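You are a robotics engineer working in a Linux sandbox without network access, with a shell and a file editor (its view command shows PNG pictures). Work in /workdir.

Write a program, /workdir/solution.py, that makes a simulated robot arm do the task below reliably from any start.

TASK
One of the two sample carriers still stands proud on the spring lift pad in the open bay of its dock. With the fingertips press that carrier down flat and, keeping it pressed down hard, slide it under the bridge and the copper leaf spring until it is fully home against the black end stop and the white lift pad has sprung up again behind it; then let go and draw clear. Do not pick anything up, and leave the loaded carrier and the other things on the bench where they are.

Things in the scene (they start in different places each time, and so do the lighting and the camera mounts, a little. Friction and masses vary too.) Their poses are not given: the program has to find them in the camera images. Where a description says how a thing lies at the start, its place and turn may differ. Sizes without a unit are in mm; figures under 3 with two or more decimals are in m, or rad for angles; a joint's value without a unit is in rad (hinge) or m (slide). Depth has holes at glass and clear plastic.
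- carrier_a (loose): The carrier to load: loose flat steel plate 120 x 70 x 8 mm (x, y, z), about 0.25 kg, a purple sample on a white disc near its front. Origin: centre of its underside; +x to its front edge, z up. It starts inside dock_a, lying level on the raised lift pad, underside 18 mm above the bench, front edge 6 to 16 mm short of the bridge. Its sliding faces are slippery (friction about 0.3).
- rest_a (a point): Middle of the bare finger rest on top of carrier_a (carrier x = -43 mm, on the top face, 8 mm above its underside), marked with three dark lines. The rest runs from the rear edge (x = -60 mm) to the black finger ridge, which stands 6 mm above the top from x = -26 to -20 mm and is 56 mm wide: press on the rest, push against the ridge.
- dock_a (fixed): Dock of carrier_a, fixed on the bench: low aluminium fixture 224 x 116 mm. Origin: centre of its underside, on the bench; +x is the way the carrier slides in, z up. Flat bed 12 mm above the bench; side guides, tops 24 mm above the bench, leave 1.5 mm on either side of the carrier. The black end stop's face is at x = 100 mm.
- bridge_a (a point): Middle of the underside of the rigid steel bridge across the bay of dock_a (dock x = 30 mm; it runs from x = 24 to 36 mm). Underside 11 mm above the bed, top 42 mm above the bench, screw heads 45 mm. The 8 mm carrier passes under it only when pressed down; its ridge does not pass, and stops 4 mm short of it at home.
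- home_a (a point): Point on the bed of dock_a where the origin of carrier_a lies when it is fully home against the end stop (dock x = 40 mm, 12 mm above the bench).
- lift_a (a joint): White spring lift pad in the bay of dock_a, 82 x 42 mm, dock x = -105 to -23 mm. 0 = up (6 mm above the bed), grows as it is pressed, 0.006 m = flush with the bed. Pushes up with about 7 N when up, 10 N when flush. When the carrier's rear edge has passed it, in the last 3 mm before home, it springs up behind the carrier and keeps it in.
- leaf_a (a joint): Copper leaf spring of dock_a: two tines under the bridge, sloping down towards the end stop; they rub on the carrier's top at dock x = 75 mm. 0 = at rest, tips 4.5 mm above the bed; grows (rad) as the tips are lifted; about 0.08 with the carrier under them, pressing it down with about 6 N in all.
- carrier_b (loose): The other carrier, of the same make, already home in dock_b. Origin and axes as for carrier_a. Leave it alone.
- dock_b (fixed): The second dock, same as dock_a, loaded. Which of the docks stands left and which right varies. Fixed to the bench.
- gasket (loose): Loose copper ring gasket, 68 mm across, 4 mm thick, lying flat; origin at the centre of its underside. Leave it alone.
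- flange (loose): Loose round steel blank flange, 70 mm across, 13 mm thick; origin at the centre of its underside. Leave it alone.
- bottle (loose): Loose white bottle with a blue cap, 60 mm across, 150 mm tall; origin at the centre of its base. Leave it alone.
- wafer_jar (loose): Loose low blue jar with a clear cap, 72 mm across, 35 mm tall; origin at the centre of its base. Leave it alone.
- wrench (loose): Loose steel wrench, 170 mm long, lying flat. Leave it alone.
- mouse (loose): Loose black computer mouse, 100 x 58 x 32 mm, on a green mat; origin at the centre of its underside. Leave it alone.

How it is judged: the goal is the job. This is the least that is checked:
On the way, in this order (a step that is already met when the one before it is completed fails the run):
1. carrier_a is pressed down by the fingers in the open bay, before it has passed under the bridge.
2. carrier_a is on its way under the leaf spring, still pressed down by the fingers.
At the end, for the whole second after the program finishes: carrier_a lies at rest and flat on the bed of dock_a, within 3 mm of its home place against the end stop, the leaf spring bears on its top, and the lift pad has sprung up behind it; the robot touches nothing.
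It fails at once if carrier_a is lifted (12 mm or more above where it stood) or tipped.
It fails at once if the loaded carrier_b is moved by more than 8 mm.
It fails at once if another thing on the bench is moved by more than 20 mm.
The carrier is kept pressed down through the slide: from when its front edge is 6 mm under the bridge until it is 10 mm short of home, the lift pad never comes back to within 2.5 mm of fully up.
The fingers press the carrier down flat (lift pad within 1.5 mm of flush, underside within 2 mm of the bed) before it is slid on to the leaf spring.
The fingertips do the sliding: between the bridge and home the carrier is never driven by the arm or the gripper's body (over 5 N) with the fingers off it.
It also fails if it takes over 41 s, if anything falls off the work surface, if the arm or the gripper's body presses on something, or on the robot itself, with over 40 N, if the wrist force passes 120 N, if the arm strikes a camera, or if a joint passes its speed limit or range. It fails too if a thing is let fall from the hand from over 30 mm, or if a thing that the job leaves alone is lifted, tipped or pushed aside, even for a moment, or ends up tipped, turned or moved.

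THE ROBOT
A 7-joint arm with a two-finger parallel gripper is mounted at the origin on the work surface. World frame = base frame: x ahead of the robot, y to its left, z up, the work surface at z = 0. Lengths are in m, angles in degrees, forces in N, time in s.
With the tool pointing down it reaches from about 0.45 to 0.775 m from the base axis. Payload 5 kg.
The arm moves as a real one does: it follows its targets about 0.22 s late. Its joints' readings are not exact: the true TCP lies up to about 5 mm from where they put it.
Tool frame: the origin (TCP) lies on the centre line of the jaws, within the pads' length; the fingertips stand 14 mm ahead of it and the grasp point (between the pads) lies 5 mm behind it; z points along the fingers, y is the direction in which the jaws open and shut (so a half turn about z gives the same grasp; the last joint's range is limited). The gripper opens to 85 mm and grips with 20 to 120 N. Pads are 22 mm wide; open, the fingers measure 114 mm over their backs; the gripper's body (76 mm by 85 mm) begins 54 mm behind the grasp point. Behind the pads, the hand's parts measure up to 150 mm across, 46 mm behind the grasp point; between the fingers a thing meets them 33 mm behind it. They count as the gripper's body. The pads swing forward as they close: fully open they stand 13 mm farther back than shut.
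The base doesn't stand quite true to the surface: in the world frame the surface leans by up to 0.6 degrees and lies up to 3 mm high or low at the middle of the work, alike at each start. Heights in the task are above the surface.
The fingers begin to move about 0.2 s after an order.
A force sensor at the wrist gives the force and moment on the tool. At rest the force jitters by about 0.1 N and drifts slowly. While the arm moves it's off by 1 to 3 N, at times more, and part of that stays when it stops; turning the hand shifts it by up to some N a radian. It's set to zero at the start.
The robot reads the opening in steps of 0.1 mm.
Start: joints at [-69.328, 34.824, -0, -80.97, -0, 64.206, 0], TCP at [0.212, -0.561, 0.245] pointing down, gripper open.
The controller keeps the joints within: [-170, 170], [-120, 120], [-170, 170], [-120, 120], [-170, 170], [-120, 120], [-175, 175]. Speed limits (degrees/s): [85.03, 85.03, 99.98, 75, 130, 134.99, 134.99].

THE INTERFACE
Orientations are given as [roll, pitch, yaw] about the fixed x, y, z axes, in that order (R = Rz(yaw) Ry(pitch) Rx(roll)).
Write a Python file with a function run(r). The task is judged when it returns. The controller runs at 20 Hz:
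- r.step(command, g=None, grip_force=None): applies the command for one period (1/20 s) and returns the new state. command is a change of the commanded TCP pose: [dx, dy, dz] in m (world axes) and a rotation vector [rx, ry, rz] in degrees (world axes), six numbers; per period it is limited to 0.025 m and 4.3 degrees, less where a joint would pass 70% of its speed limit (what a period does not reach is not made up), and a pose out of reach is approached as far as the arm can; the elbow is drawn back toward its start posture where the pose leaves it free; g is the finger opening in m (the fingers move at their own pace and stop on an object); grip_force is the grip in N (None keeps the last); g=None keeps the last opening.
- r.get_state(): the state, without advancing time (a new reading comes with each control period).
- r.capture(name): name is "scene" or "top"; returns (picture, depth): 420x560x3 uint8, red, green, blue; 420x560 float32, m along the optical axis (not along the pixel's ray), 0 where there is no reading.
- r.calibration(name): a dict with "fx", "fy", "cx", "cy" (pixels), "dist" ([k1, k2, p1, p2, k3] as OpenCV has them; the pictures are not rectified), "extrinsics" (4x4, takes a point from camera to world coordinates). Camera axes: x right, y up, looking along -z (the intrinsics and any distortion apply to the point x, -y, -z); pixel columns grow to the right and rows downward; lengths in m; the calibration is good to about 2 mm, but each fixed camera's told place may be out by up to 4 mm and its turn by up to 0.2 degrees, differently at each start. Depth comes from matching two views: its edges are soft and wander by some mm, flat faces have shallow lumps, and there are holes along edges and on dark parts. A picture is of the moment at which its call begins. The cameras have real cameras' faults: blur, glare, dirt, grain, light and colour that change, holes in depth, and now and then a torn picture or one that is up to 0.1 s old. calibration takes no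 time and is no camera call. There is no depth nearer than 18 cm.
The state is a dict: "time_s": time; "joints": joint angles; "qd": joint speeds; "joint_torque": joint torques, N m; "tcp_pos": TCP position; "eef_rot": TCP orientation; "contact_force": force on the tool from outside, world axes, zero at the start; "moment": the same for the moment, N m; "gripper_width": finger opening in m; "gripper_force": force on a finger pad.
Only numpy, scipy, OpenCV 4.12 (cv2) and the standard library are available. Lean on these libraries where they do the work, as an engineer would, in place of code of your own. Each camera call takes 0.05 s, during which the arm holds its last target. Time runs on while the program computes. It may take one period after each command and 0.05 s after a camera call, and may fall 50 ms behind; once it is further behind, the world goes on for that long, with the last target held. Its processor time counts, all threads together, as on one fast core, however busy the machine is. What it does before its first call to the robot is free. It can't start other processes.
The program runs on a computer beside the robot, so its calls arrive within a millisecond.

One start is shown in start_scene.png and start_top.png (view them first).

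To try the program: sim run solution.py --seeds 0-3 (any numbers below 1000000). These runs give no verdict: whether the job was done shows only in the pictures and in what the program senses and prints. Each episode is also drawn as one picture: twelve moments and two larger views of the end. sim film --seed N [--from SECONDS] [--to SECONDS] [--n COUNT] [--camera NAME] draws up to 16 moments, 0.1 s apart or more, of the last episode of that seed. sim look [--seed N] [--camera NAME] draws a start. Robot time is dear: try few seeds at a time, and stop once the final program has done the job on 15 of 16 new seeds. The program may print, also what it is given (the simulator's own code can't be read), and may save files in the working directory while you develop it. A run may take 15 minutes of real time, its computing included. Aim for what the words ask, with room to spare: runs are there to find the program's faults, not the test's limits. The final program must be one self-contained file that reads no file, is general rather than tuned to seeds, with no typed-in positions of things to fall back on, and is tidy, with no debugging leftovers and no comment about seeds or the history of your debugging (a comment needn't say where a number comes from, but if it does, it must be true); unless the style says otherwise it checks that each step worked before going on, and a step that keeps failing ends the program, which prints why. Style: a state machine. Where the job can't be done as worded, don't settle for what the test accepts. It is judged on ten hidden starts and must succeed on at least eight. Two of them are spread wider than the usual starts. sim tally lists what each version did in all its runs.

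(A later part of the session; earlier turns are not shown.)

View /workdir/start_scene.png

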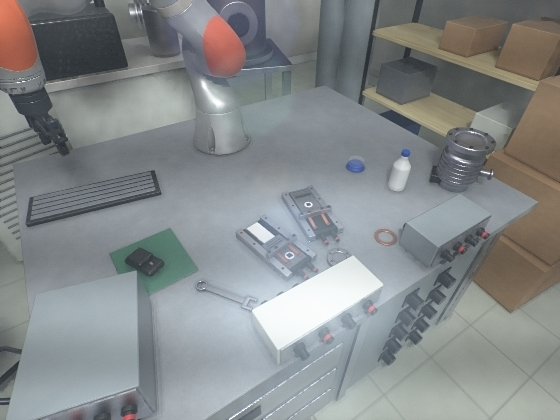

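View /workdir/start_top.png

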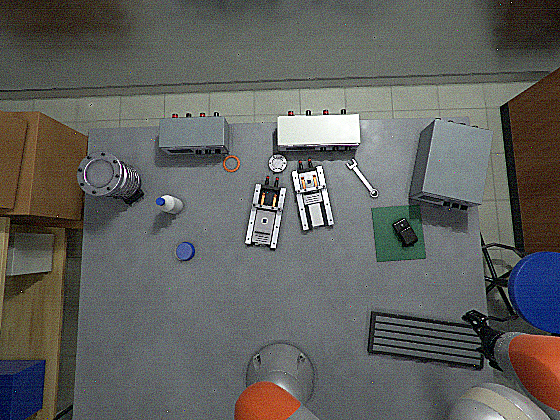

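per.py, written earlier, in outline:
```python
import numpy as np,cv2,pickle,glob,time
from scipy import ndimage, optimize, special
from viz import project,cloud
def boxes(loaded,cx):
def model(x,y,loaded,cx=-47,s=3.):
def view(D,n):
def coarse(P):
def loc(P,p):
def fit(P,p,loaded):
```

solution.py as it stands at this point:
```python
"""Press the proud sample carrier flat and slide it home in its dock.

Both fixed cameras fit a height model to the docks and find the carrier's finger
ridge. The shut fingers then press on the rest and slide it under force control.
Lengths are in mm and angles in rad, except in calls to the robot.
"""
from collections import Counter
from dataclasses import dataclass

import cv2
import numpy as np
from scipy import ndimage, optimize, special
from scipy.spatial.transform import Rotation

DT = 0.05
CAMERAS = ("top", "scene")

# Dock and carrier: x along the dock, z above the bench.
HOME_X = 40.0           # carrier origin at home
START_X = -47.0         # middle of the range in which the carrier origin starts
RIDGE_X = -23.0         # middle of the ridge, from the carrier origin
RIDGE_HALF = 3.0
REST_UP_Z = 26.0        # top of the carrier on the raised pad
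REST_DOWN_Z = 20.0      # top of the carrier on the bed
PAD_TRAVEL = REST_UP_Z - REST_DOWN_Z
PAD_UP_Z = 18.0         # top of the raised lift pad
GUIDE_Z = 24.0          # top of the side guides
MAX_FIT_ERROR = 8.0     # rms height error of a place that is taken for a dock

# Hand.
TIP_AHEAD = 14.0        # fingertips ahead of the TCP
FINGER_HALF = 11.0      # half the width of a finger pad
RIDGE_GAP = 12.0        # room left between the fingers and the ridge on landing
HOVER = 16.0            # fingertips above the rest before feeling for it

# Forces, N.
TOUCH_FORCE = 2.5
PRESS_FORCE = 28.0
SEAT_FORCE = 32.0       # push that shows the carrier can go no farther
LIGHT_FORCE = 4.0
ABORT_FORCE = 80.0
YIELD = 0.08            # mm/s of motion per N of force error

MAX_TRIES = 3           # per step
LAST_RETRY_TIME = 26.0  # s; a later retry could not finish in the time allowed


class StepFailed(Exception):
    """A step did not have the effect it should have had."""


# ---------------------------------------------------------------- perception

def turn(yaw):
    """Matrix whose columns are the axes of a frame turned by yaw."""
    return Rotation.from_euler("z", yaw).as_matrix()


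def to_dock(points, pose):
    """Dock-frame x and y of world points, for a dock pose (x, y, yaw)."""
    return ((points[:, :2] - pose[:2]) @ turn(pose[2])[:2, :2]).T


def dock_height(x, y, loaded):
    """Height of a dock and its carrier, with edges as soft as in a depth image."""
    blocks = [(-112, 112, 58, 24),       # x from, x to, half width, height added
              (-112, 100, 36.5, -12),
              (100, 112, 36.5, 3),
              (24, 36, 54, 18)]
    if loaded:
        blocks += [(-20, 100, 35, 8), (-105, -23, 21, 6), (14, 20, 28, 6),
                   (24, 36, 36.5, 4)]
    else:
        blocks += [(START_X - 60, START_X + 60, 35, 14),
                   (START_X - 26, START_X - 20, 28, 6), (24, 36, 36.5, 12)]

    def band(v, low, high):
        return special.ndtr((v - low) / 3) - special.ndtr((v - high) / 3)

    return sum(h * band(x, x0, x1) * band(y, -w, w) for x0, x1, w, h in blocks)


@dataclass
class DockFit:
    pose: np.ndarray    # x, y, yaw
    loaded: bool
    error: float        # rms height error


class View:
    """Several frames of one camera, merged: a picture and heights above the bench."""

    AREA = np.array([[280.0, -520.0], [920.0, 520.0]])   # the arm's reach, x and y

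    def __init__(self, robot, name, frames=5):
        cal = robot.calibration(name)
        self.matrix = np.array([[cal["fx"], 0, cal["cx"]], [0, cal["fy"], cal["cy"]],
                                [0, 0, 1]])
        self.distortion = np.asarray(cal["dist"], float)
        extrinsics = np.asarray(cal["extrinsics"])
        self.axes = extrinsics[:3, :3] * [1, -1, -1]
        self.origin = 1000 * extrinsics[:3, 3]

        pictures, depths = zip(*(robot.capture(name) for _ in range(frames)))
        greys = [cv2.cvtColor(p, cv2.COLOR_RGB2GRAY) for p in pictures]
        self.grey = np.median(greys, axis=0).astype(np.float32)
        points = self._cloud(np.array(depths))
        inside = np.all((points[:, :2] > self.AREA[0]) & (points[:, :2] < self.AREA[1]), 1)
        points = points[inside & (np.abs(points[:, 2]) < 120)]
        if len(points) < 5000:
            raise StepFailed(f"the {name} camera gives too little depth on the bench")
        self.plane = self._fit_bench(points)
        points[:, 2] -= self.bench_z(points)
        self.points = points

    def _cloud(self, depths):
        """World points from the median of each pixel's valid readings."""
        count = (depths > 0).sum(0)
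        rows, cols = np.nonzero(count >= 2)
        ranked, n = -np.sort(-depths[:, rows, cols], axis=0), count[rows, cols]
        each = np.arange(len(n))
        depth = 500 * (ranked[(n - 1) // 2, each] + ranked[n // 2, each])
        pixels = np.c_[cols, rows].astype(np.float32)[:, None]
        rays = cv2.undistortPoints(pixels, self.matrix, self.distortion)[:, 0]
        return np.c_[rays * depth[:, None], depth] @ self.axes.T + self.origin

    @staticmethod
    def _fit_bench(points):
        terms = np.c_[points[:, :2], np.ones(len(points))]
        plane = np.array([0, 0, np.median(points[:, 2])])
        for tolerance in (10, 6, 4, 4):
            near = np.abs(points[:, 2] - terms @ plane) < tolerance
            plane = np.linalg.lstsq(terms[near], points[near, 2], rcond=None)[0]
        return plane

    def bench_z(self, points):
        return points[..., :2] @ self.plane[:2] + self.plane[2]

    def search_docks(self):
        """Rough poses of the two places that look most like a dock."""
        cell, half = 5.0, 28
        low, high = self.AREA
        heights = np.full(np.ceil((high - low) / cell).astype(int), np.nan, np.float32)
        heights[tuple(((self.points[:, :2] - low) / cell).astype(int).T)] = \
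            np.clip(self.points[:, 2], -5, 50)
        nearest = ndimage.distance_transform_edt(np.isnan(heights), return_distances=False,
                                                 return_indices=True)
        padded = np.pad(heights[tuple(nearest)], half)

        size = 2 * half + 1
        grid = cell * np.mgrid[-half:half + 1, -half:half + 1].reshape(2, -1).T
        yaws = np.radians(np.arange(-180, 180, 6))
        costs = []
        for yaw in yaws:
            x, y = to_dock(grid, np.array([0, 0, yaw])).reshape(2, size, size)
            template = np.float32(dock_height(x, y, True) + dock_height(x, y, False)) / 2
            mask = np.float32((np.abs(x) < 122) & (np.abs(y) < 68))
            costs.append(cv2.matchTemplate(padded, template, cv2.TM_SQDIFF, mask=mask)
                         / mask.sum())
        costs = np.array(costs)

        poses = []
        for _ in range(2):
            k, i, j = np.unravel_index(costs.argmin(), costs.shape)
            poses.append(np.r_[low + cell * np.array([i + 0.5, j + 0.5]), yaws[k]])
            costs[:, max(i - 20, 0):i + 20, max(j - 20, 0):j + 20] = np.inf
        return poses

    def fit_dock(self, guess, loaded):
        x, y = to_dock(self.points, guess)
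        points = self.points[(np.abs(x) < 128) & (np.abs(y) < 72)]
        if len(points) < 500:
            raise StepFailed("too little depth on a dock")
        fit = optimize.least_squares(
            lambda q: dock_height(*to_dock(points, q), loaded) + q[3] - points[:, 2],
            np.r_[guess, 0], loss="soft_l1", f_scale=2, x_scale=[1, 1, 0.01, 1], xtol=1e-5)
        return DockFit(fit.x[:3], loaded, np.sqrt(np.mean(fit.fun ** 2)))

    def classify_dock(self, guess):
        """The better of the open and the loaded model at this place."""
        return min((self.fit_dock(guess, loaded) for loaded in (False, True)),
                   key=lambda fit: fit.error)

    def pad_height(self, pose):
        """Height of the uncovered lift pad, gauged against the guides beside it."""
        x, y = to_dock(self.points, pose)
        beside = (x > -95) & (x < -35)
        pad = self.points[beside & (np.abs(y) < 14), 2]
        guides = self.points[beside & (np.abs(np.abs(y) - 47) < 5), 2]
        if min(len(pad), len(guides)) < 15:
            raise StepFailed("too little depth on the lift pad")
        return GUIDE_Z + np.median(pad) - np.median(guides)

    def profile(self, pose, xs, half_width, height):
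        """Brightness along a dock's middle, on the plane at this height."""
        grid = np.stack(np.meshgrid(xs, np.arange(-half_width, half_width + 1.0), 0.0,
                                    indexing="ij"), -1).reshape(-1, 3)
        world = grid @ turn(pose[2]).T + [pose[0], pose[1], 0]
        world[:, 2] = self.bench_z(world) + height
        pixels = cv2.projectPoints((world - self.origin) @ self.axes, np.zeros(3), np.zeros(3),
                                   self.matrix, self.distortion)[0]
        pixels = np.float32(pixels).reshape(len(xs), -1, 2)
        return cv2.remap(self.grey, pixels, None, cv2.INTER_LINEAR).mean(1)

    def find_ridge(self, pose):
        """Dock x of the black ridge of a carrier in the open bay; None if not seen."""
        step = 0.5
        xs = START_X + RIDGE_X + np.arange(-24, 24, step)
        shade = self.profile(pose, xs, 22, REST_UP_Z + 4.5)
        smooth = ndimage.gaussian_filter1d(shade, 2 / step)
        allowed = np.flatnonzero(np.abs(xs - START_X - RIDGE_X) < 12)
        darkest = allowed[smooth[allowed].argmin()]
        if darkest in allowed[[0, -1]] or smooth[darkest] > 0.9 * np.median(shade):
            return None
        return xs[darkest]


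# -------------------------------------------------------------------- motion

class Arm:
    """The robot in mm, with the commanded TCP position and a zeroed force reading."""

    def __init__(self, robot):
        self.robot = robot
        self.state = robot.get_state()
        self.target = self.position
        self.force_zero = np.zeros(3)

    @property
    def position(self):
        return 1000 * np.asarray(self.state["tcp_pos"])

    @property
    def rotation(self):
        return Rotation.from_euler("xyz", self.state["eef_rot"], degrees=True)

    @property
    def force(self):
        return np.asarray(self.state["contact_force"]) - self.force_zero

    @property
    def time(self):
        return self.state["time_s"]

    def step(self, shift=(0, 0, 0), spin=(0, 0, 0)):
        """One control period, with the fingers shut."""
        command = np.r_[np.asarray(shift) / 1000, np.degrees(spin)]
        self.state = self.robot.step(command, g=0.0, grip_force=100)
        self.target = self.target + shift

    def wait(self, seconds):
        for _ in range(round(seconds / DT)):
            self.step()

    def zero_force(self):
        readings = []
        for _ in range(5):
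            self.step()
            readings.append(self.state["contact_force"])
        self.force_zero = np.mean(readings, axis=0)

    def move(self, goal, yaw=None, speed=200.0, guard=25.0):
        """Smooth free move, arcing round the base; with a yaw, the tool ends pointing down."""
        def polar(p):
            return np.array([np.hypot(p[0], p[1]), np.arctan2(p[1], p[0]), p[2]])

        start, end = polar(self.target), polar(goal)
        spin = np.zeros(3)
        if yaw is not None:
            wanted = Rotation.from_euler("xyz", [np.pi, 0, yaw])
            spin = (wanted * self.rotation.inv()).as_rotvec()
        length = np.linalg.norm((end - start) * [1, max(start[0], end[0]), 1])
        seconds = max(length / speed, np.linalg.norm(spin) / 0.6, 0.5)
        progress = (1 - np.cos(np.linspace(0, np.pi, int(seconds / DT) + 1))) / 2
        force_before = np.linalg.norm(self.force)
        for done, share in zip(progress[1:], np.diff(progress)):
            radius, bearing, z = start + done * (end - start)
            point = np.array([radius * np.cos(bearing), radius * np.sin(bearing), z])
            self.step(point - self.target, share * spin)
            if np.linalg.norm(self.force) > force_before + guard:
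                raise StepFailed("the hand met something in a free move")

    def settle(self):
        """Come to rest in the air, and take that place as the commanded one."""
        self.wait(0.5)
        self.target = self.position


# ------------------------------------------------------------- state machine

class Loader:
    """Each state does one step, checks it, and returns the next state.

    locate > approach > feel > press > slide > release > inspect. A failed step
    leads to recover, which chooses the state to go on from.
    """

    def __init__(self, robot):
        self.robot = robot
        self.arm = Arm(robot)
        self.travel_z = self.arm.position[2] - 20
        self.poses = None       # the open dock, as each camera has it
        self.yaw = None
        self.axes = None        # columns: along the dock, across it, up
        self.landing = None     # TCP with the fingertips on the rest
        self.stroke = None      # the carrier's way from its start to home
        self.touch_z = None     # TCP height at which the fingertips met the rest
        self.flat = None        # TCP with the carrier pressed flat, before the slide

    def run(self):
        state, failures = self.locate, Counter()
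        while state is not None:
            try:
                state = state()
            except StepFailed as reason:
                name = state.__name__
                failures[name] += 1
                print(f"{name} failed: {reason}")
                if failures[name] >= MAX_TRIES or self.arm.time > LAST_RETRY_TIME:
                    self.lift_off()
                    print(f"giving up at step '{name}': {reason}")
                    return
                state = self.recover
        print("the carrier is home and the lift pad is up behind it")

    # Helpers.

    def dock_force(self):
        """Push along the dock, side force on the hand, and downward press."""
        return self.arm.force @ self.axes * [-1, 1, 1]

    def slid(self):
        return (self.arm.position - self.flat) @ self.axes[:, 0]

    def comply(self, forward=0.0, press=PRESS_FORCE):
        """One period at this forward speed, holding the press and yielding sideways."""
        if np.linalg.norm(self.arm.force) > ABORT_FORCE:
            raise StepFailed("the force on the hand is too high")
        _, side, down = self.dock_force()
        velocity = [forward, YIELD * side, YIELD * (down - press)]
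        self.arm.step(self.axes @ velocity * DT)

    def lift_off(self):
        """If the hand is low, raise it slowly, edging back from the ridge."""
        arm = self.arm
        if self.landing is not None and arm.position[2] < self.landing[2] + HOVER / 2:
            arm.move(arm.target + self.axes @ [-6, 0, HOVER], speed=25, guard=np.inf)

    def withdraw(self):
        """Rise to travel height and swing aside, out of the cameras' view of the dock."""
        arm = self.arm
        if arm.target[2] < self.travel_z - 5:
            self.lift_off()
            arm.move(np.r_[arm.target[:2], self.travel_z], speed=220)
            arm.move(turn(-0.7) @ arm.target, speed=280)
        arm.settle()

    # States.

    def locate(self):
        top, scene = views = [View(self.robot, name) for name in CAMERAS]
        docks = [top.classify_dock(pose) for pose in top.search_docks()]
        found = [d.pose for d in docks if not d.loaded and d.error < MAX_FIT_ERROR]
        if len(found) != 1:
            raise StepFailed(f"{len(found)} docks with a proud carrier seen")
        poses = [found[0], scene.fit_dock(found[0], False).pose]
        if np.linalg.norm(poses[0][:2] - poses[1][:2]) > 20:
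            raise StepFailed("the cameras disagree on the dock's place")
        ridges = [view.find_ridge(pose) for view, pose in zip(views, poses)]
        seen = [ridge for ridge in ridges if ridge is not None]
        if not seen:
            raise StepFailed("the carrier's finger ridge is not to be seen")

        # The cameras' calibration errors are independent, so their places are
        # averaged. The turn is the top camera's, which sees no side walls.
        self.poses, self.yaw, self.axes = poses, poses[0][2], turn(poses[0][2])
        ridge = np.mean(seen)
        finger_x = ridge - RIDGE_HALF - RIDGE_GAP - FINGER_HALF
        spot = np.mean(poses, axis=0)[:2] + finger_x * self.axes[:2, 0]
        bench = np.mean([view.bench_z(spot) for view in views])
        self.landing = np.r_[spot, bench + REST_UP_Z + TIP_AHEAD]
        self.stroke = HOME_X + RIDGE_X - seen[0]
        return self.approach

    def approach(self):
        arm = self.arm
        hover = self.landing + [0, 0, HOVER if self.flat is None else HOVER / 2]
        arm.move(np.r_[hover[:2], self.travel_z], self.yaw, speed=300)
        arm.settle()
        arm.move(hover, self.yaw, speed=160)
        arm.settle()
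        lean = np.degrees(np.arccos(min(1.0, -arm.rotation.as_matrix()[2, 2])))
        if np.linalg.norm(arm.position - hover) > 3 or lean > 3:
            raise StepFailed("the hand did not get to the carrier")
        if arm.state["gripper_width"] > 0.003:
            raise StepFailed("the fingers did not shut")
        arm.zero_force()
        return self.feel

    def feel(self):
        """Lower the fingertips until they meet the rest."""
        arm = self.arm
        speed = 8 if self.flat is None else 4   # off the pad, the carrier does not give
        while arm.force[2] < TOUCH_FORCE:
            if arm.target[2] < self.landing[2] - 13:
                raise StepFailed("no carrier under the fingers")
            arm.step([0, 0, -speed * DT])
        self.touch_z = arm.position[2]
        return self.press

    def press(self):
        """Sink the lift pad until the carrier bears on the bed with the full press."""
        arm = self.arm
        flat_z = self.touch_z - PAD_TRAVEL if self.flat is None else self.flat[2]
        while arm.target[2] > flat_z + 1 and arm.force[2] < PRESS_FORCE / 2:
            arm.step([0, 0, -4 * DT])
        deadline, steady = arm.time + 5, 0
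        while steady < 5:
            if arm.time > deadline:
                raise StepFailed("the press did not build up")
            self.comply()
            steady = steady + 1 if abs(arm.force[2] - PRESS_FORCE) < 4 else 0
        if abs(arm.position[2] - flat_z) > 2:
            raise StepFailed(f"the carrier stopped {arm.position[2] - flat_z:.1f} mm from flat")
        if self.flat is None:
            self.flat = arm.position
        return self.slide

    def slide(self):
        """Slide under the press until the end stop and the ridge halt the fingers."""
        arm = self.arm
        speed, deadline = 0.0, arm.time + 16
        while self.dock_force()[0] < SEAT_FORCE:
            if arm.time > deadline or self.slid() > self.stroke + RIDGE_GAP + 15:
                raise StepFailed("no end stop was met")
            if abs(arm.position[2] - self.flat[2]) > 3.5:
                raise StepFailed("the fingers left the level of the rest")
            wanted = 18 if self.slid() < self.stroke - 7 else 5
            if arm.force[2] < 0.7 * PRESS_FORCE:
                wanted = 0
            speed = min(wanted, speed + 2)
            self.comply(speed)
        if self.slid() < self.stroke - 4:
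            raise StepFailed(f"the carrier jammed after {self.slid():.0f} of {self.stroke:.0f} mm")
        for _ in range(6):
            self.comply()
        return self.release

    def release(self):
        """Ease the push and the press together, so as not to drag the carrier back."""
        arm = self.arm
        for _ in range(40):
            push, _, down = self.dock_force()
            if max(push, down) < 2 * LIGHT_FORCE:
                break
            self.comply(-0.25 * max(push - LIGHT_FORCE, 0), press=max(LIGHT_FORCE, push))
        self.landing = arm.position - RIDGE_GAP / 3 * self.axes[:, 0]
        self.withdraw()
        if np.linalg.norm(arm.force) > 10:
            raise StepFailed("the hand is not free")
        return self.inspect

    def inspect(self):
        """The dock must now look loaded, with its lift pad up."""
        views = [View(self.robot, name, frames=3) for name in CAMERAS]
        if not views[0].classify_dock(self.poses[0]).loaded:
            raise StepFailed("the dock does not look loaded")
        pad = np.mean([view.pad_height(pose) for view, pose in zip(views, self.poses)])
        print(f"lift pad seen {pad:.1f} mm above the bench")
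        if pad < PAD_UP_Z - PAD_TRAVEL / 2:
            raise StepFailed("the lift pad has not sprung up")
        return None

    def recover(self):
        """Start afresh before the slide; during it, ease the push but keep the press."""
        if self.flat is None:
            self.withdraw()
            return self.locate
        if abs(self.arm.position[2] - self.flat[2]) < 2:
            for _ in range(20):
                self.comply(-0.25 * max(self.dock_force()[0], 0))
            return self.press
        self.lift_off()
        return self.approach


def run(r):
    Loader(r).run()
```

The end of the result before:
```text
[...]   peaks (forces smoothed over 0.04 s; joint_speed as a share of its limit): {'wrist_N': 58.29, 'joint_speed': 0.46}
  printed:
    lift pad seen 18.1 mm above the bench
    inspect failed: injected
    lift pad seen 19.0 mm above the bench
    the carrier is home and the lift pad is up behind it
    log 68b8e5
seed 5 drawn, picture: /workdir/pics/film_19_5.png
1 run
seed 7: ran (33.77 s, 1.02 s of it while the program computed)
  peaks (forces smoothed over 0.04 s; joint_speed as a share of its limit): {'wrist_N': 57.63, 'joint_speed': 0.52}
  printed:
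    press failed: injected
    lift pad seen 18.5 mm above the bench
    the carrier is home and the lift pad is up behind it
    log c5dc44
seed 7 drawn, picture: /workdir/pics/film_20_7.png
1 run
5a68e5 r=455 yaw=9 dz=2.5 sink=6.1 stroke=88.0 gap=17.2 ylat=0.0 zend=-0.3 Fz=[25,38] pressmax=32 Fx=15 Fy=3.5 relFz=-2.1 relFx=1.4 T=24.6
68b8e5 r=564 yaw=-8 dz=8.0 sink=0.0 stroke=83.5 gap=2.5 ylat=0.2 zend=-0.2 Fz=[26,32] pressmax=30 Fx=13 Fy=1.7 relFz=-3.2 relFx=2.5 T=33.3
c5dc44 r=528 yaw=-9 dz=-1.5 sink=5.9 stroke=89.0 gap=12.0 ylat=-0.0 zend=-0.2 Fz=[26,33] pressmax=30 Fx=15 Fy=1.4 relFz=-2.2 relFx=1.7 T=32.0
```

```bash
cd /workdir; cat > cmp.py <<'E'
import glob,pickle,numpy as np,cv2,solution as S
from per import ortho
class R:
    def __init__(s,D): s.D=D;s.i=0
    def calibration(s,n): return s.D['cal'][n]
    def capture(s,n): s.i+=1;return [c for k,c in s.D['caps'] if k==n][-1-s.i%3]
cols=[]
for f in sorted(glob.glob('logs/*.pkl')):
    D=pickle.load(open(f,'rb'))
    if 'flat' not in D: continue
    r=R(D);v=S.View(r,'top',3);ps=[v.fit_dock(p,True).pose for p in v.search_docks()]
    ps.sort(key=lambda p:np.linalg.norm(p[:2]-D['flat'][:2]))
    im=np.median([r.capture('top')[0] for _ in range(3)],0).astype(np.float32)
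    cols.append(np.hstack([ortho(im,D['cal']['top'],v.plane,p,22,np.arange(125,-125,-.55),np.arange(62,-62,-.55)) for p in ps]))
cols+=[cols[0]*0]*(8-len(cols))
cv2.imwrite('c.png',np.vstack([np.hstack(cols[:4]),np.hstack(cols[4:8])])[...,::-1].clip(0,255).astype(np.uint8))
E
python3 cmp.py
```

View /workdir/c.png

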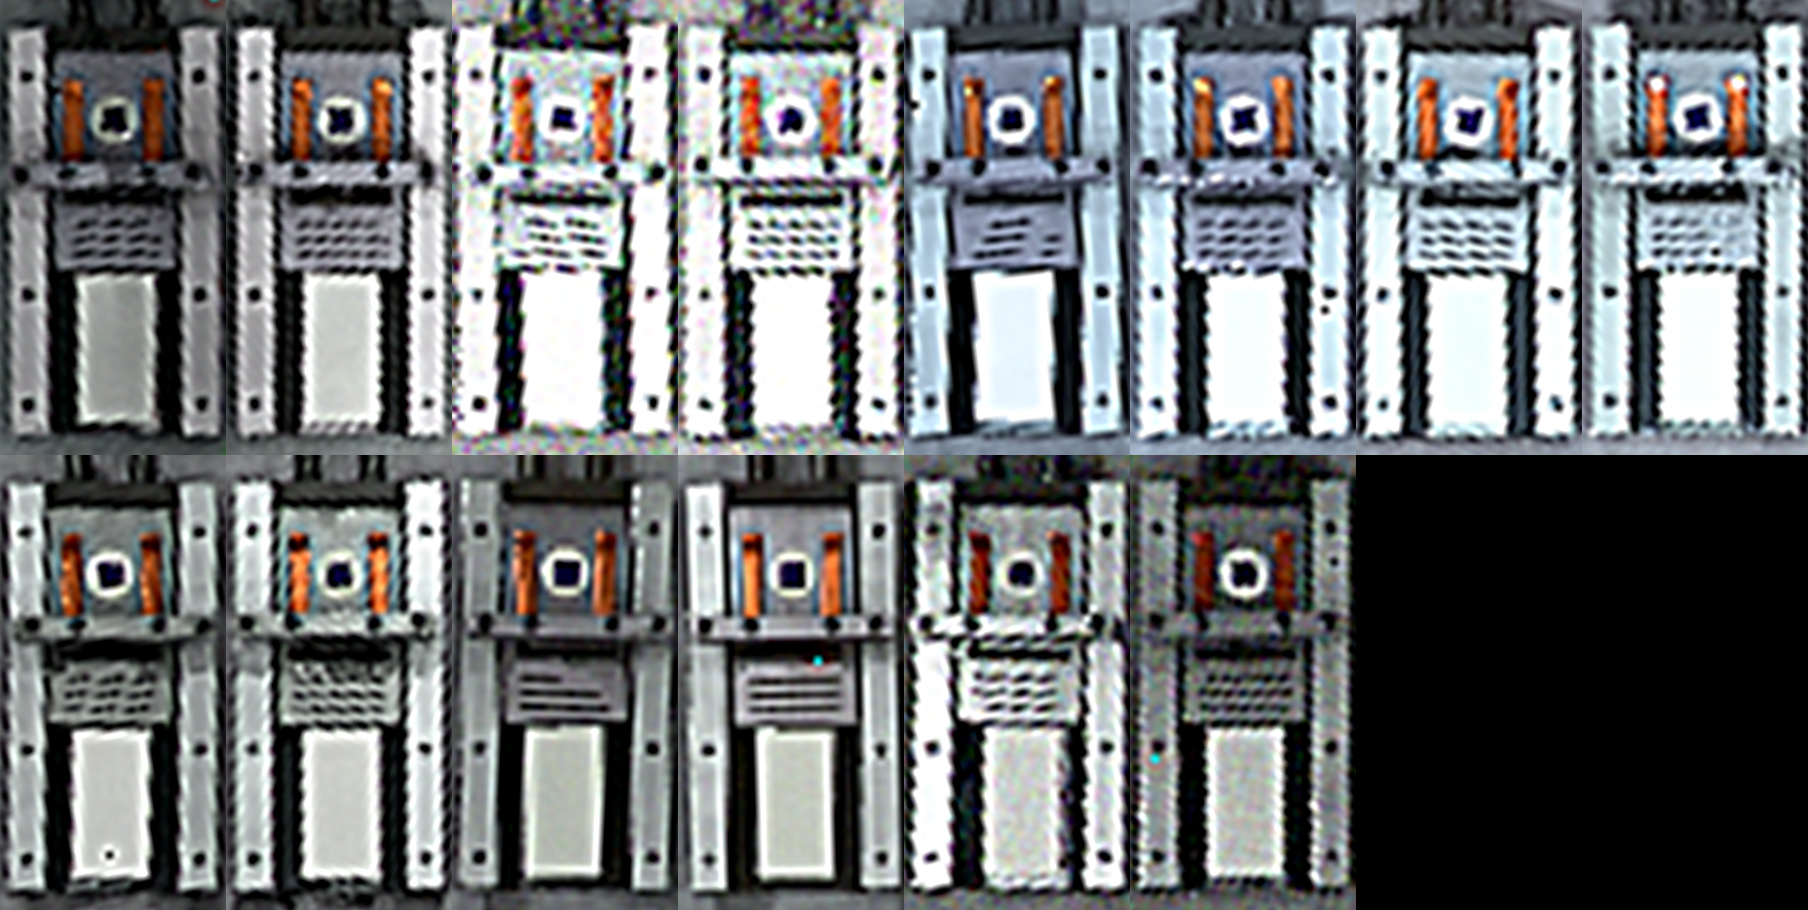

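```bash
cd /workdir; python3 - <<'E'
s=open('solution.py').read()
def rep(a,b):
    global s
    assert s.count(a)==1,a
    s=s.replace(a,b)
rep('''            self.flat = arm.position
''','''            self.flat = arm.position
            print(f"pressed flat: the carrier sank {self.touch_z - self.flat[2]:.1f} mm")
''')
rep('''        speed, deadline = 0.0, arm.time + 16
''','''        speed, least_press, deadline = 0.0, arm.force[2], arm.time + 16
''')
rep('''            self.comply(speed)
''','''            self.comply(speed)
            least_press = min(least_press, arm.force[2])
''')
rep('''        for _ in range(6):
            self.comply()
''','''        print(f"at the end stop: the fingers went {self.slid():.0f} mm for a stroke of "
              f"{self.stroke:.0f} mm, pressing with at least {least_press:.0f} N")
        for _ in range(6):
            self.comply()
''')
rep("REST_UP_Z + 4.5)","REST_UP_Z + 0.75 * RIDGE_HEIGHT)")
rep("RIDGE_HALF = 3.0\n","RIDGE_HALF = 3.0        # half its length along the dock\nRIDGE_HEIGHT = 6.0\n")
rep("# the arm's reach, x and y","# searched part of the bench")
open('solution.py','w').write(s)
E
sed -n '185,460p' solution.py; sim run solution.py --seeds 100-107
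```

```text
    def pad_height(self, pose):
        """Height of the uncovered lift pad, gauged against the guides beside it."""
        x, y = to_dock(self.points, pose)
        beside = (x > -95) & (x < -35)
        pad = self.points[beside & (np.abs(y) < 14), 2]
        guides = self.points[beside & (np.abs(np.abs(y) - 47) < 5), 2]
        if min(len(pad), len(guides)) < 15:
            raise StepFailed("too little depth on the lift pad")
        return GUIDE_Z + np.median(pad) - np.median(guides)

    def profile(self, pose, xs, half_width, height):
        """Brightness along a dock's middle, on the plane at this height."""
        grid = np.stack(np.meshgrid(xs, np.arange(-half_width, half_width + 1.0), 0.0,
                                    indexing="ij"), -1).reshape(-1, 3)
        world = grid @ turn(pose[2]).T + [pose[0], pose[1], 0]
        world[:, 2] = self.bench_z(world) + height
        pixels = cv2.projectPoints((world - self.origin) @ self.axes, np.zeros(3), np.zeros(3),
                                   self.matrix, self.distortion)[0]
        pixels = np.float32(pixels).reshape(len(xs), -1, 2)
        return cv2.remap(self.grey, pixels, None, cv2.INTER_LINEAR).mean(1)

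    def find_ridge(self, pose):
        """Dock x of the black ridge of a carrier in the open bay; None if not seen."""
        step = 0.5
        xs = START_X + RIDGE_X + np.arange(-24, 24, step)
        shade = self.profile(pose, xs, 22, REST_UP_Z + 0.75 * RIDGE_HEIGHT)
        smooth = ndimage.gaussian_filter1d(shade, 2 / step)
        allowed = np.flatnonzero(np.abs(xs - START_X - RIDGE_X) < 12)
        darkest = allowed[smooth[allowed].argmin()]
        if darkest in allowed[[0, -1]] or smooth[darkest] > 0.9 * np.median(shade):
            return None
        return xs[darkest]


# -------------------------------------------------------------------- motion

class Arm:
    """The robot in mm, with the commanded TCP position and a zeroed force reading."""

    def __init__(self, robot):
        self.robot = robot
        self.state = robot.get_state()
        self.target = self.position
        self.force_zero = np.zeros(3)

    @property
    def position(self):
        return 1000 * np.asarray(self.state["tcp_pos"])

    @property
    def rotation(self):
        return Rotation.from_euler("xyz", self.state["eef_rot"], degrees=True)

    @property
    def force(self):
        return np.asarray(self.state["contact_force"]) - self.force_zero

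    @property
    def time(self):
        return self.state["time_s"]

    def step(self, shift=(0, 0, 0), spin=(0, 0, 0)):
        """One control period, with the fingers shut."""
        command = np.r_[np.asarray(shift) / 1000, np.degrees(spin)]
        self.state = self.robot.step(command, g=0.0, grip_force=100)
        self.target = self.target + shift

    def wait(self, seconds):
        for _ in range(round(seconds / DT)):
            self.step()

    def zero_force(self):
        readings = []
        for _ in range(5):
            self.step()
            readings.append(self.state["contact_force"])
        self.force_zero = np.mean(readings, axis=0)

    def move(self, goal, yaw=None, speed=200.0, guard=25.0):
        """Smooth free move, arcing round the base; with a yaw, the tool ends pointing down."""
        def polar(p):
            return np.array([np.hypot(p[0], p[1]), np.arctan2(p[1], p[0]), p[2]])

        start, end = polar(self.target), polar(goal)
        spin = np.zeros(3)
        if yaw is not None:
            wanted = Rotation.from_euler("xyz", [np.pi, 0, yaw])
            spin = (wanted * self.rotation.inv()).as_rotvec()
        length = np.linalg.norm((end - start) * [1, max(start[0], end[0]), 1])
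        seconds = max(length / speed, np.linalg.norm(spin) / 0.6, 0.5)
        progress = (1 - np.cos(np.linspace(0, np.pi, int(seconds / DT) + 1))) / 2
        force_before = np.linalg.norm(self.force)
        for done, share in zip(progress[1:], np.diff(progress)):
            radius, bearing, z = start + done * (end - start)
            point = np.array([radius * np.cos(bearing), radius * np.sin(bearing), z])
            self.step(point - self.target, share * spin)
            if np.linalg.norm(self.force) > force_before + guard:
                raise StepFailed("the hand met something in a free move")

    def settle(self):
        """Come to rest in the air, and take that place as the commanded one."""
        self.wait(0.5)
        self.target = self.position


# ------------------------------------------------------------- state machine

class Loader:
    """Each state does one step, checks it, and returns the next state.

    locate > approach > feel > press > slide > release > inspect. A failed step
    leads to recover, which chooses the state to go on from.
    """

    def __init__(self, robot):
        self.robot = robot
        self.arm = Arm(robot)
        self.travel_z = self.arm.position[2] - 20
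        self.poses = None       # the open dock, as each camera has it
        self.yaw = None
        self.axes = None        # columns: along the dock, across it, up
        self.landing = None     # TCP with the fingertips on the rest
        self.stroke = None      # the carrier's way from its start to home
        self.touch_z = None     # TCP height at which the fingertips met the rest
        self.flat = None        # TCP with the carrier pressed flat, before the slide

    def run(self):
        state, failures = self.locate, Counter()
        while state is not None:
            try:
                state = state()
            except StepFailed as reason:
                name = state.__name__
                failures[name] += 1
                print(f"{name} failed: {reason}")
                if failures[name] >= MAX_TRIES or self.arm.time > LAST_RETRY_TIME:
                    self.lift_off()
                    print(f"giving up at step '{name}': {reason}")
                    return
                state = self.recover
        print("the carrier is home and the lift pad is up behind it")

    # Helpers.

    def dock_force(self):
        """Push along the dock, side force on the hand, and downward press."""
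        return self.arm.force @ self.axes * [-1, 1, 1]

    def slid(self):
        return (self.arm.position - self.flat) @ self.axes[:, 0]

    def comply(self, forward=0.0, press=PRESS_FORCE):
        """One period at this forward speed, holding the press and yielding sideways."""
        if np.linalg.norm(self.arm.force) > ABORT_FORCE:
            raise StepFailed("the force on the hand is too high")
        _, side, down = self.dock_force()
        velocity = [forward, YIELD * side, YIELD * (down - press)]
        self.arm.step(self.axes @ velocity * DT)

    def lift_off(self):
        """If the hand is low, raise it slowly, edging back from the ridge."""
        arm = self.arm
        if self.landing is not None and arm.position[2] < self.landing[2] + HOVER / 2:
            arm.move(arm.target + self.axes @ [-6, 0, HOVER], speed=25, guard=np.inf)

    def withdraw(self):
        """Rise to travel height and swing aside, out of the cameras' view of the dock."""
        arm = self.arm
        if arm.target[2] < self.travel_z - 5:
            self.lift_off()
            arm.move(np.r_[arm.target[:2], self.travel_z], speed=220)
            arm.move(turn(-0.7) @ arm.target, speed=280)
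        arm.settle()

    # States.

    def locate(self):
        top, scene = views = [View(self.robot, name) for name in CAMERAS]
        docks = [top.classify_dock(pose) for pose in top.search_docks()]
        found = [d.pose for d in docks if not d.loaded and d.error < MAX_FIT_ERROR]
        if len(found) != 1:
            raise StepFailed(f"{len(found)} docks with a proud carrier seen")
        poses = [found[0], scene.fit_dock(found[0], False).pose]
        if np.linalg.norm(poses[0][:2] - poses[1][:2]) > 20:
            raise StepFailed("the cameras disagree on the dock's place")
        ridges = [view.find_ridge(pose) for view, pose in zip(views, poses)]
        seen = [ridge for ridge in ridges if ridge is not None]
        if not seen:
            raise StepFailed("the carrier's finger ridge is not to be seen")

        # The cameras' calibration errors are independent, so their places are
        # averaged. The turn is the top camera's, which sees no side walls.
        self.poses, self.yaw, self.axes = poses, poses[0][2], turn(poses[0][2])
        ridge = np.mean(seen)
        finger_x = ridge - RIDGE_HALF - RIDGE_GAP - FINGER_HALF
        spot = np.mean(poses, axis=0)[:2] + finger_x * self.axes[:2, 0]
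        bench = np.mean([view.bench_z(spot) for view in views])
        self.landing = np.r_[spot, bench + REST_UP_Z + TIP_AHEAD]
        self.stroke = HOME_X + RIDGE_X - seen[0]
        return self.approach

    def approach(self):
        arm = self.arm
        hover = self.landing + [0, 0, HOVER if self.flat is None else HOVER / 2]
        arm.move(np.r_[hover[:2], self.travel_z], self.yaw, speed=300)
        arm.settle()
        arm.move(hover, self.yaw, speed=160)
        arm.settle()
        lean = np.degrees(np.arccos(min(1.0, -arm.rotation.as_matrix()[2, 2])))
        if np.linalg.norm(arm.position - hover) > 3 or lean > 3:
            raise StepFailed("the hand did not get to the carrier")
        if arm.state["gripper_width"] > 0.003:
            raise StepFailed("the fingers did not shut")
        arm.zero_force()
        return self.feel

    def feel(self):
        """Lower the fingertips until they meet the rest."""
        arm = self.arm
        speed = 8 if self.flat is None else 4   # off the pad, the carrier does not give
        while arm.force[2] < TOUCH_FORCE:
            if arm.target[2] < self.landing[2] - 13:
                raise StepFailed("no carrier under the fingers")
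            arm.step([0, 0, -speed * DT])
        self.touch_z = arm.position[2]
        return self.press

    def press(self):
        """Sink the lift pad until the carrier bears on the bed with the full press."""
        arm = self.arm
        flat_z = self.touch_z - PAD_TRAVEL if self.flat is None else self.flat[2]
        while arm.target[2] > flat_z + 1 and arm.force[2] < PRESS_FORCE / 2:
            arm.step([0, 0, -4 * DT])
        deadline, steady = arm.time + 5, 0
        while steady < 5:
            if arm.time > deadline:
                raise StepFailed("the press did not build up")
            self.comply()
            steady = steady + 1 if abs(arm.force[2] - PRESS_FORCE) < 4 else 0
        if abs(arm.position[2] - flat_z) > 2:
            raise StepFailed(f"the carrier stopped {arm.position[2] - flat_z:.1f} mm from flat")
        if self.flat is None:
            self.flat = arm.position
            print(f"pressed flat: the carrier sank {self.touch_z - self.flat[2]:.1f} mm")
        return self.slide

    def slide(self):
        """Slide under the press until the end stop and the ridge halt the fingers."""
        arm = self.arm
        speed, least_press, deadline = 0.0, arm.force[2], arm.time + 16
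        while self.dock_force()[0] < SEAT_FORCE:
            if arm.time > deadline or self.slid() > self.stroke + RIDGE_GAP + 15:
                raise StepFailed("no end stop was met")
            if abs(arm.position[2] - self.flat[2]) > 3.5:
                raise StepFailed("the fingers left the level of the rest")
            wanted = 18 if self.slid() < self.stroke - 7 else 5
            if arm.force[2] < 0.7 * PRESS_FORCE:
                wanted = 0
            speed = min(wanted, speed + 2)
            self.comply(speed)
            least_press = min(least_press, arm.force[2])
        if self.slid() < self.stroke - 4:
            raise StepFailed(f"the carrier jammed after {self.slid():.0f} of {self.stroke:.0f} mm")
        print(f"at the end stop: the fingers went {self.slid():.0f} mm for a stroke of "
              f"{self.stroke:.0f} mm, pressing with at least {least_press:.0f} N")
        for _ in range(6):
            self.comply()
        return self.release

    def release(self):
        """Ease the push and the press together, so as not to drag the carrier back."""
        arm = self.arm
        for _ in range(40):
            push, _, down = self.dock_force()
            if max(push, down) < 2 * LIGHT_FORCE:
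                break
seed 100: ran (25.72 s, 0.62 s of it while the program computed)
  peaks (forces smoothed over 0.04 s; joint_speed as a share of its limit): {'wrist_N': 55.97, 'joint_speed': 0.46}
  printed:
    pressed flat: the carrier sank 6.0 mm
    at the end stop: the fingers went 103 mm for a stroke of 90 mm, pressing with at least 25 N
    lift pad seen 18.5 mm above the bench
    the carrier is home and the lift pad is up behind it
seed 101: ran (24.12 s, 0.78 s of it while the program computed)
  peaks (forces smoothed over 0.04 s; joint_speed as a share of its limit): {'wrist_N': 56.22, 'joint_speed': 0.49}
  printed:
    pressed flat: the carrier sank 6.0 mm
    at the end stop: the fingers went 103 mm for a stroke of 90 mm, pressing with at least 25 N
    lift pad seen 18.8 mm above the bench
    the carrier is home and the lift pad is up behind it
seed 102: ran (25.93 s, 0.83 s of it while the program computed)
  peaks (forces smoothed over 0.04 s; joint_speed as a share of its limit): {'wrist_N': 55.21, 'joint_speed': 0.5}
  printed:
    pressed flat: the carrier sank 5.9 mm
    at the end stop: the fingers went 103 mm for a stroke of 90 mm, pressing with at least 24 N
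    lift pad seen 18.0 mm above the bench
    the carrier is home and the lift pad is up behind it
seed 103: ran (24.15 s, 0.8 s of it while the program computed)
  peaks (forces smoothed over 0.04 s; joint_speed as a share of its limit): {'wrist_N': 56.23, 'joint_speed': 0.46}
  printed:
    pressed flat: the carrier sank 5.9 mm
    at the end stop: the fingers went 99 mm for a stroke of 88 mm, pressing with at least 26 N
    lift pad seen 19.1 mm above the bench
    the carrier is home and the lift pad is up behind it
seed 104: ran (25.0 s, 0.55 s of it while the program computed)
  peaks (forces smoothed over 0.04 s; joint_speed as a share of its limit): {'wrist_N': 56.96, 'joint_speed': 0.46}
  printed:
    pressed flat: the carrier sank 6.2 mm
    at the end stop: the fingers went 99 mm for a stroke of 84 mm, pressing with at least 25 N
    lift pad seen 18.1 mm above the bench
    the carrier is home and the lift pad is up behind it
seed 105: ran (25.28 s, 0.88 s of it while the program computed)
  peaks (forces smoothed over 0.04 s; joint_speed as a share of its limit): {'wrist_N': 57.08, 'joint_speed': 0.44}
  printed:
    pressed flat: the carrier sank 6.1 mm
    at the end stop: the fingers went 102 mm for a stroke of 90 mm, pressing with at least 25 N
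    lift pad seen 18.2 mm above the bench
    the carrier is home and the lift pad is up behind it
seed 106: ran (24.88 s, 0.53 s of it while the program computed)
  peaks (forces smoothed over 0.04 s; joint_speed as a share of its limit): {'wrist_N': 57.4, 'joint_speed': 0.48}
  printed:
    pressed flat: the carrier sank 6.1 mm
    at the end stop: the fingers went 106 mm for a stroke of 92 mm, pressing with at least 23 N
    lift pad seen 18.0 mm above the bench
    the carrier is home and the lift pad is up behind it
seed 107: ran (24.47 s, 0.72 s of it while the program computed)
  peaks (forces smoothed over 0.04 s; joint_speed as a share of its limit): {'wrist_N': 58.12, 'joint_speed': 0.45}
  printed:
    pressed flat: the carrier sank 6.0 mm
    at the end stop: the fingers went 96 mm for a stroke of 85 mm, pressing with at least 25 N
    lift pad seen 18.6 mm above the bench
    the carrier is home and the lift pad is up behind it
seed 100 drawn, picture: /workdir/pics/film_28_100.png
seed 101 drawn, picture: /workdir/pics/film_28_101.png
seed 102 drawn, picture: /workdir/pics/film_28_102.png
seed 103 drawn, picture: /workdir/pics/film_28_103.png
seed 104 drawn, picture: /workdir/pics/film_28_104.png
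seed 105 drawn, picture: /workdir/pics/film_28_105.png
seed 106 drawn, picture: /workdir/pics/film_28_106.png
seed 107 drawn, picture: /workdir/pics/film_28_107.png
8 run
```

```bash
cd /workdir; sim run solution.py --seeds 108-115 | grep -v drawn; sim tally; python3 - <<'E'
import cv2,glob,numpy as np
fs=sorted(glob.glob('pics/film_*_1[01][0-9].png'),key=lambda f:f[-7:])
t=[cv2.resize(cv2.imread(f)[790:1010,130:470],None,fx=1.45,fy=1.45,interpolation=cv2.INTER_CUBIC) for f in fs]
cv2.imwrite('e.png',np.vstack([np.hstack(t[i:i+4]) for i in range(0,16,4)]))
E
```

View /workdir/e.png

```text
seed 108: ran (26.13 s, 0.83 s of it while the program computed)
  peaks (forces smoothed over 0.04 s; joint_speed as a share of its limit): {'wrist_N': 56.33, 'joint_speed': 0.49}
  printed:
    pressed flat: the carrier sank 6.1 mm
    at the end stop: the fingers went 103 mm for a stroke of 86 mm, pressing with at least 24 N
    lift pad seen 17.2 mm above the bench
    the carrier is home and the lift pad is up behind it
seed 109: ran (23.97 s, 0.62 s of it while the program computed)
  peaks (forces smoothed over 0.04 s; joint_speed as a share of its limit): {'wrist_N': 57.31, 'joint_speed': 0.45}
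  printed:
    pressed flat: the carrier sank 6.1 mm
    at the end stop: the fingers went 94 mm for a stroke of 84 mm, pressing with at least 25 N
    lift pad seen 19.1 mm above the bench
    the carrier is home and the lift pad is up behind it
seed 110: ran (24.71 s, 0.66 s of it while the program computed)
  peaks (forces smoothed over 0.04 s; joint_speed as a share of its limit): {'wrist_N': 57.34, 'joint_speed': 0.5}
  printed:
    pressed flat: the carrier sank 6.0 mm
    at the end stop: the fingers went 105 mm for a stroke of 88 mm, pressing with at least 25 N
    lift pad seen 19.6 mm above the bench
    the carrier is home and the lift pad is up behind it
seed 111: ran (26.22 s, 0.77 s of it while the program computed)
  peaks (forces smoothed over 0.04 s; joint_speed as a share of its limit): {'wrist_N': 57.47, 'joint_speed': 0.46}
  printed:
    pressed flat: the carrier sank 6.0 mm
    at the end stop: the fingers went 106 mm for a stroke of 91 mm, pressing with at least 25 N
    lift pad seen 19.4 mm above the bench
    the carrier is home and the lift pad is up behind it
seed 112: ran (24.46 s, 0.81 s of it while the program computed)
  peaks (forces smoothed over 0.04 s; joint_speed as a share of its limit): {'wrist_N': 55.96, 'joint_speed': 0.48}
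  printed:
    pressed flat: the carrier sank 6.0 mm
    at the end stop: the fingers went 97 mm for a stroke of 88 mm, pressing with at least 25 N
    lift pad seen 17.8 mm above the bench
    the carrier is home and the lift pad is up behind it
seed 113: ran (24.32 s, 0.72 s of it while the program computed)
  peaks (forces smoothed over 0.04 s; joint_speed as a share of its limit): {'wrist_N': 58.49, 'joint_speed': 0.45}
  printed:
    pressed flat: the carrier sank 6.1 mm
    at the end stop: the fingers went 97 mm for a stroke of 86 mm, pressing with at least 25 N
    lift pad seen 18.5 mm above the bench
    the carrier is home and the lift pad is up behind it
seed 114: ran (25.12 s, 0.68 s of it while the program computed)
  peaks (forces smoothed over 0.04 s; joint_speed as a share of its limit): {'wrist_N': 56.5, 'joint_speed': 0.47}
  printed:
    pressed flat: the carrier sank 6.2 mm
    at the end stop: the fingers went 104 mm for a stroke of 90 mm, pressing with at least 25 N
    lift pad seen 19.5 mm above the bench
    the carrier is home and the lift pad is up behind it
seed 115: ran (24.02 s, 0.77 s of it while the program computed)
  peaks (forces smoothed over 0.04 s; joint_speed as a share of its limit): {'wrist_N': 58.27, 'joint_speed': 0.46}
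  printed:
    pressed flat: the carrier sank 5.9 mm
    at the end stop: the fingers went 99 mm for a stroke of 90 mm, pressing with at least 25 N
    lift pad seen 18.9 mm above the bench
    the carrier is home and the lift pad is up behind it
8 run
version 1, cap.py: 12 runs, on seeds 0-11; peak wrist force 0 N, highest fall 0 mm, largest shift of a thing to be left alone 0 mm
version 2, dev.py: 1 runs, on seeds 0; peak wrist force 53 N, highest fall 0 mm, largest shift of a thing to be left alone 0 mm
version 3, dev.py: 4 runs, on seeds 1-4; peak wrist force 57 N, highest fall 0 mm, largest shift of a thing to be left alone 0 mm
version 4, f1.py: 1 runs, on seeds 9; peak wrist force 54 N, highest fall 0 mm, largest shift of a thing to be left alone 0 mm
version 5, f2.py: 1 runs, on seeds 5; peak wrist force 58 N, highest fall 0 mm, largest shift of a thing to be left alone 0 mm
version 6, f3.py: 1 runs, on seeds 7; peak wrist force 58 N, highest fall 0 mm, largest shift of a thing to be left alone 0 mm
version 7, solution.py as it stands: 16 runs, on seeds 100-115; peak wrist force 58 N, highest fall 0 mm, largest shift of a thing to be left alone 0 mm
```

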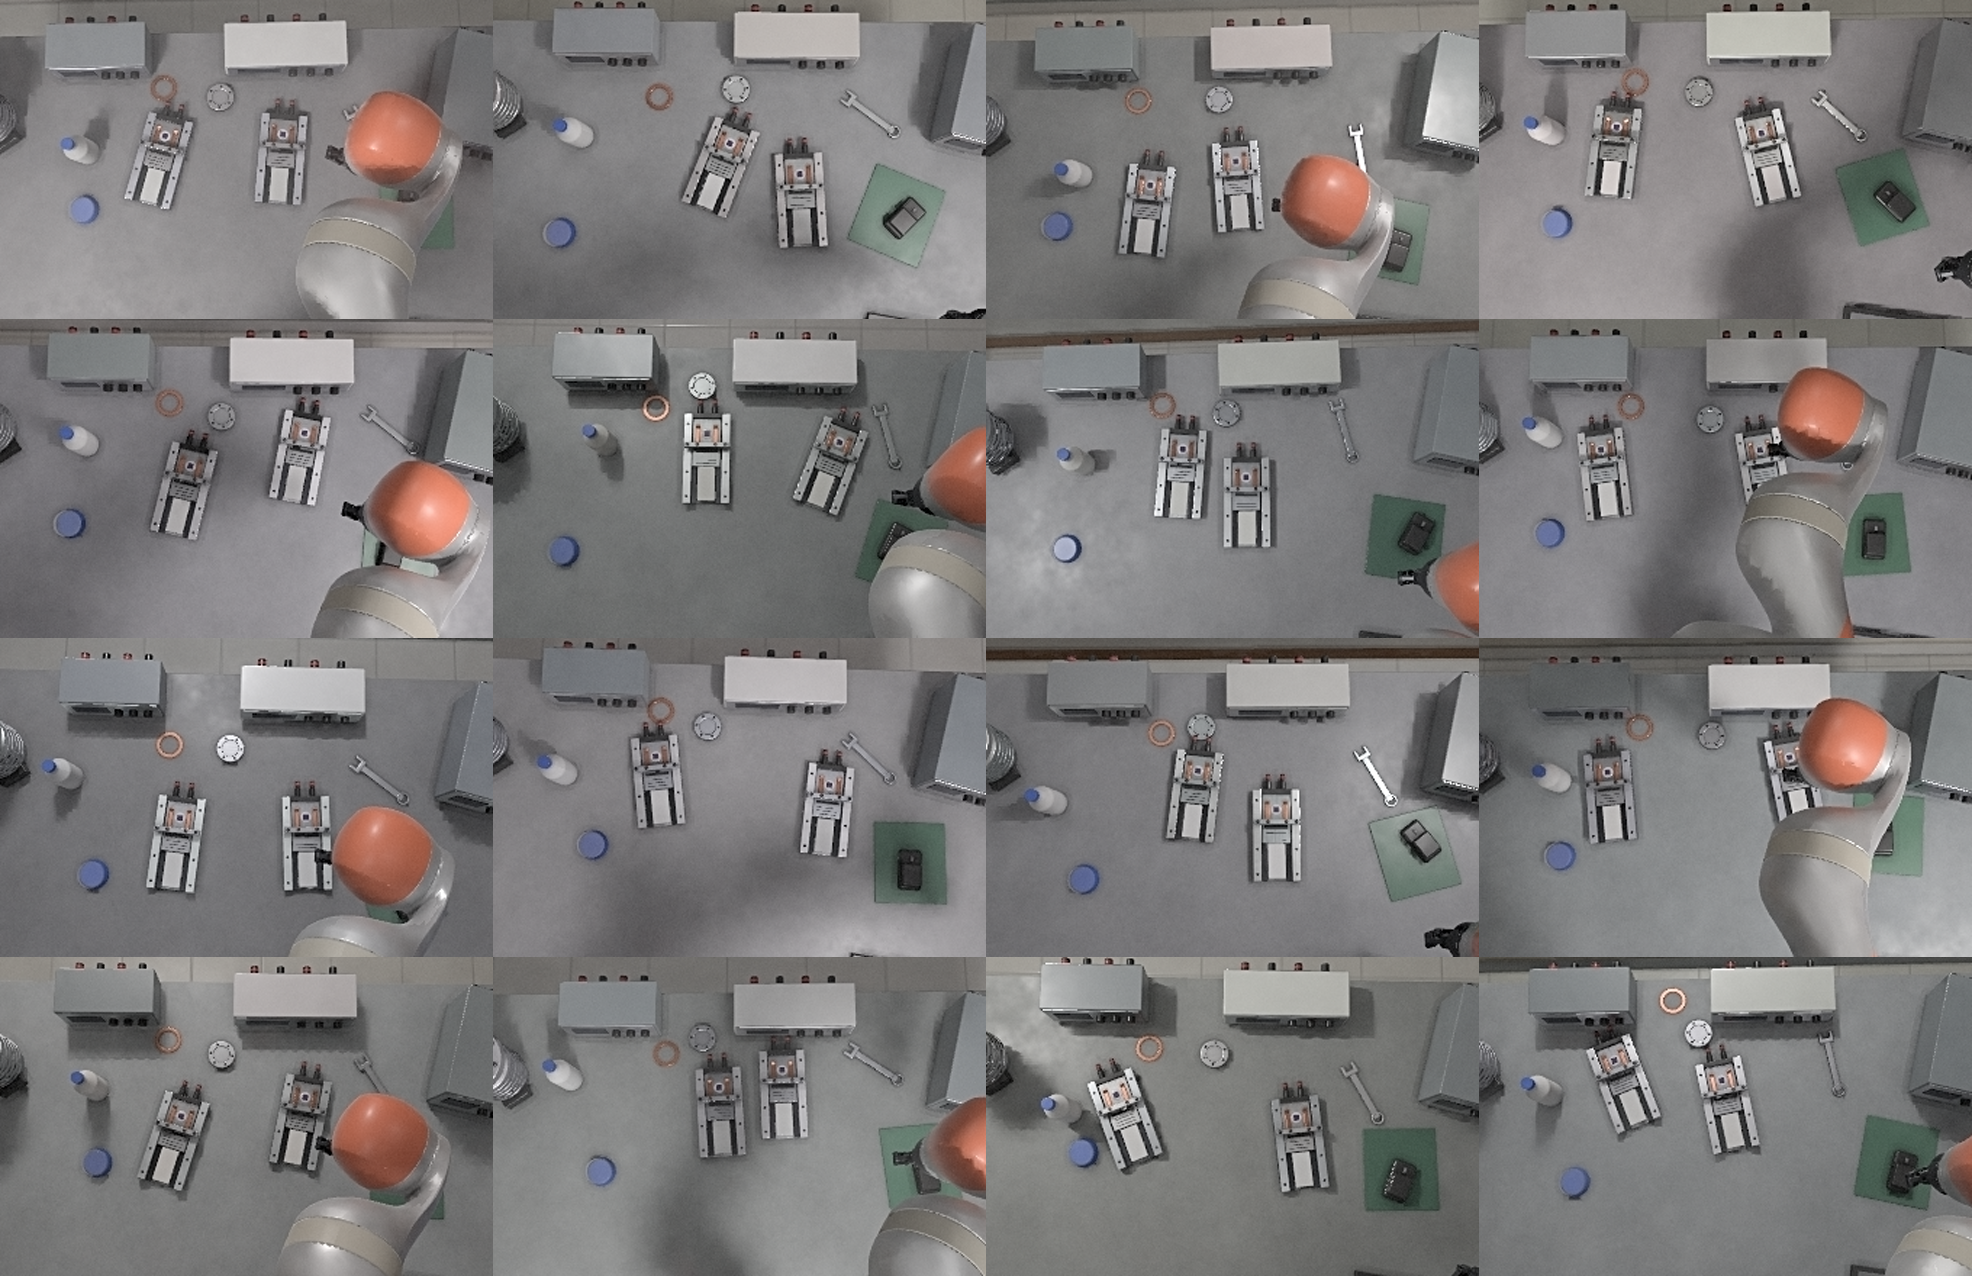

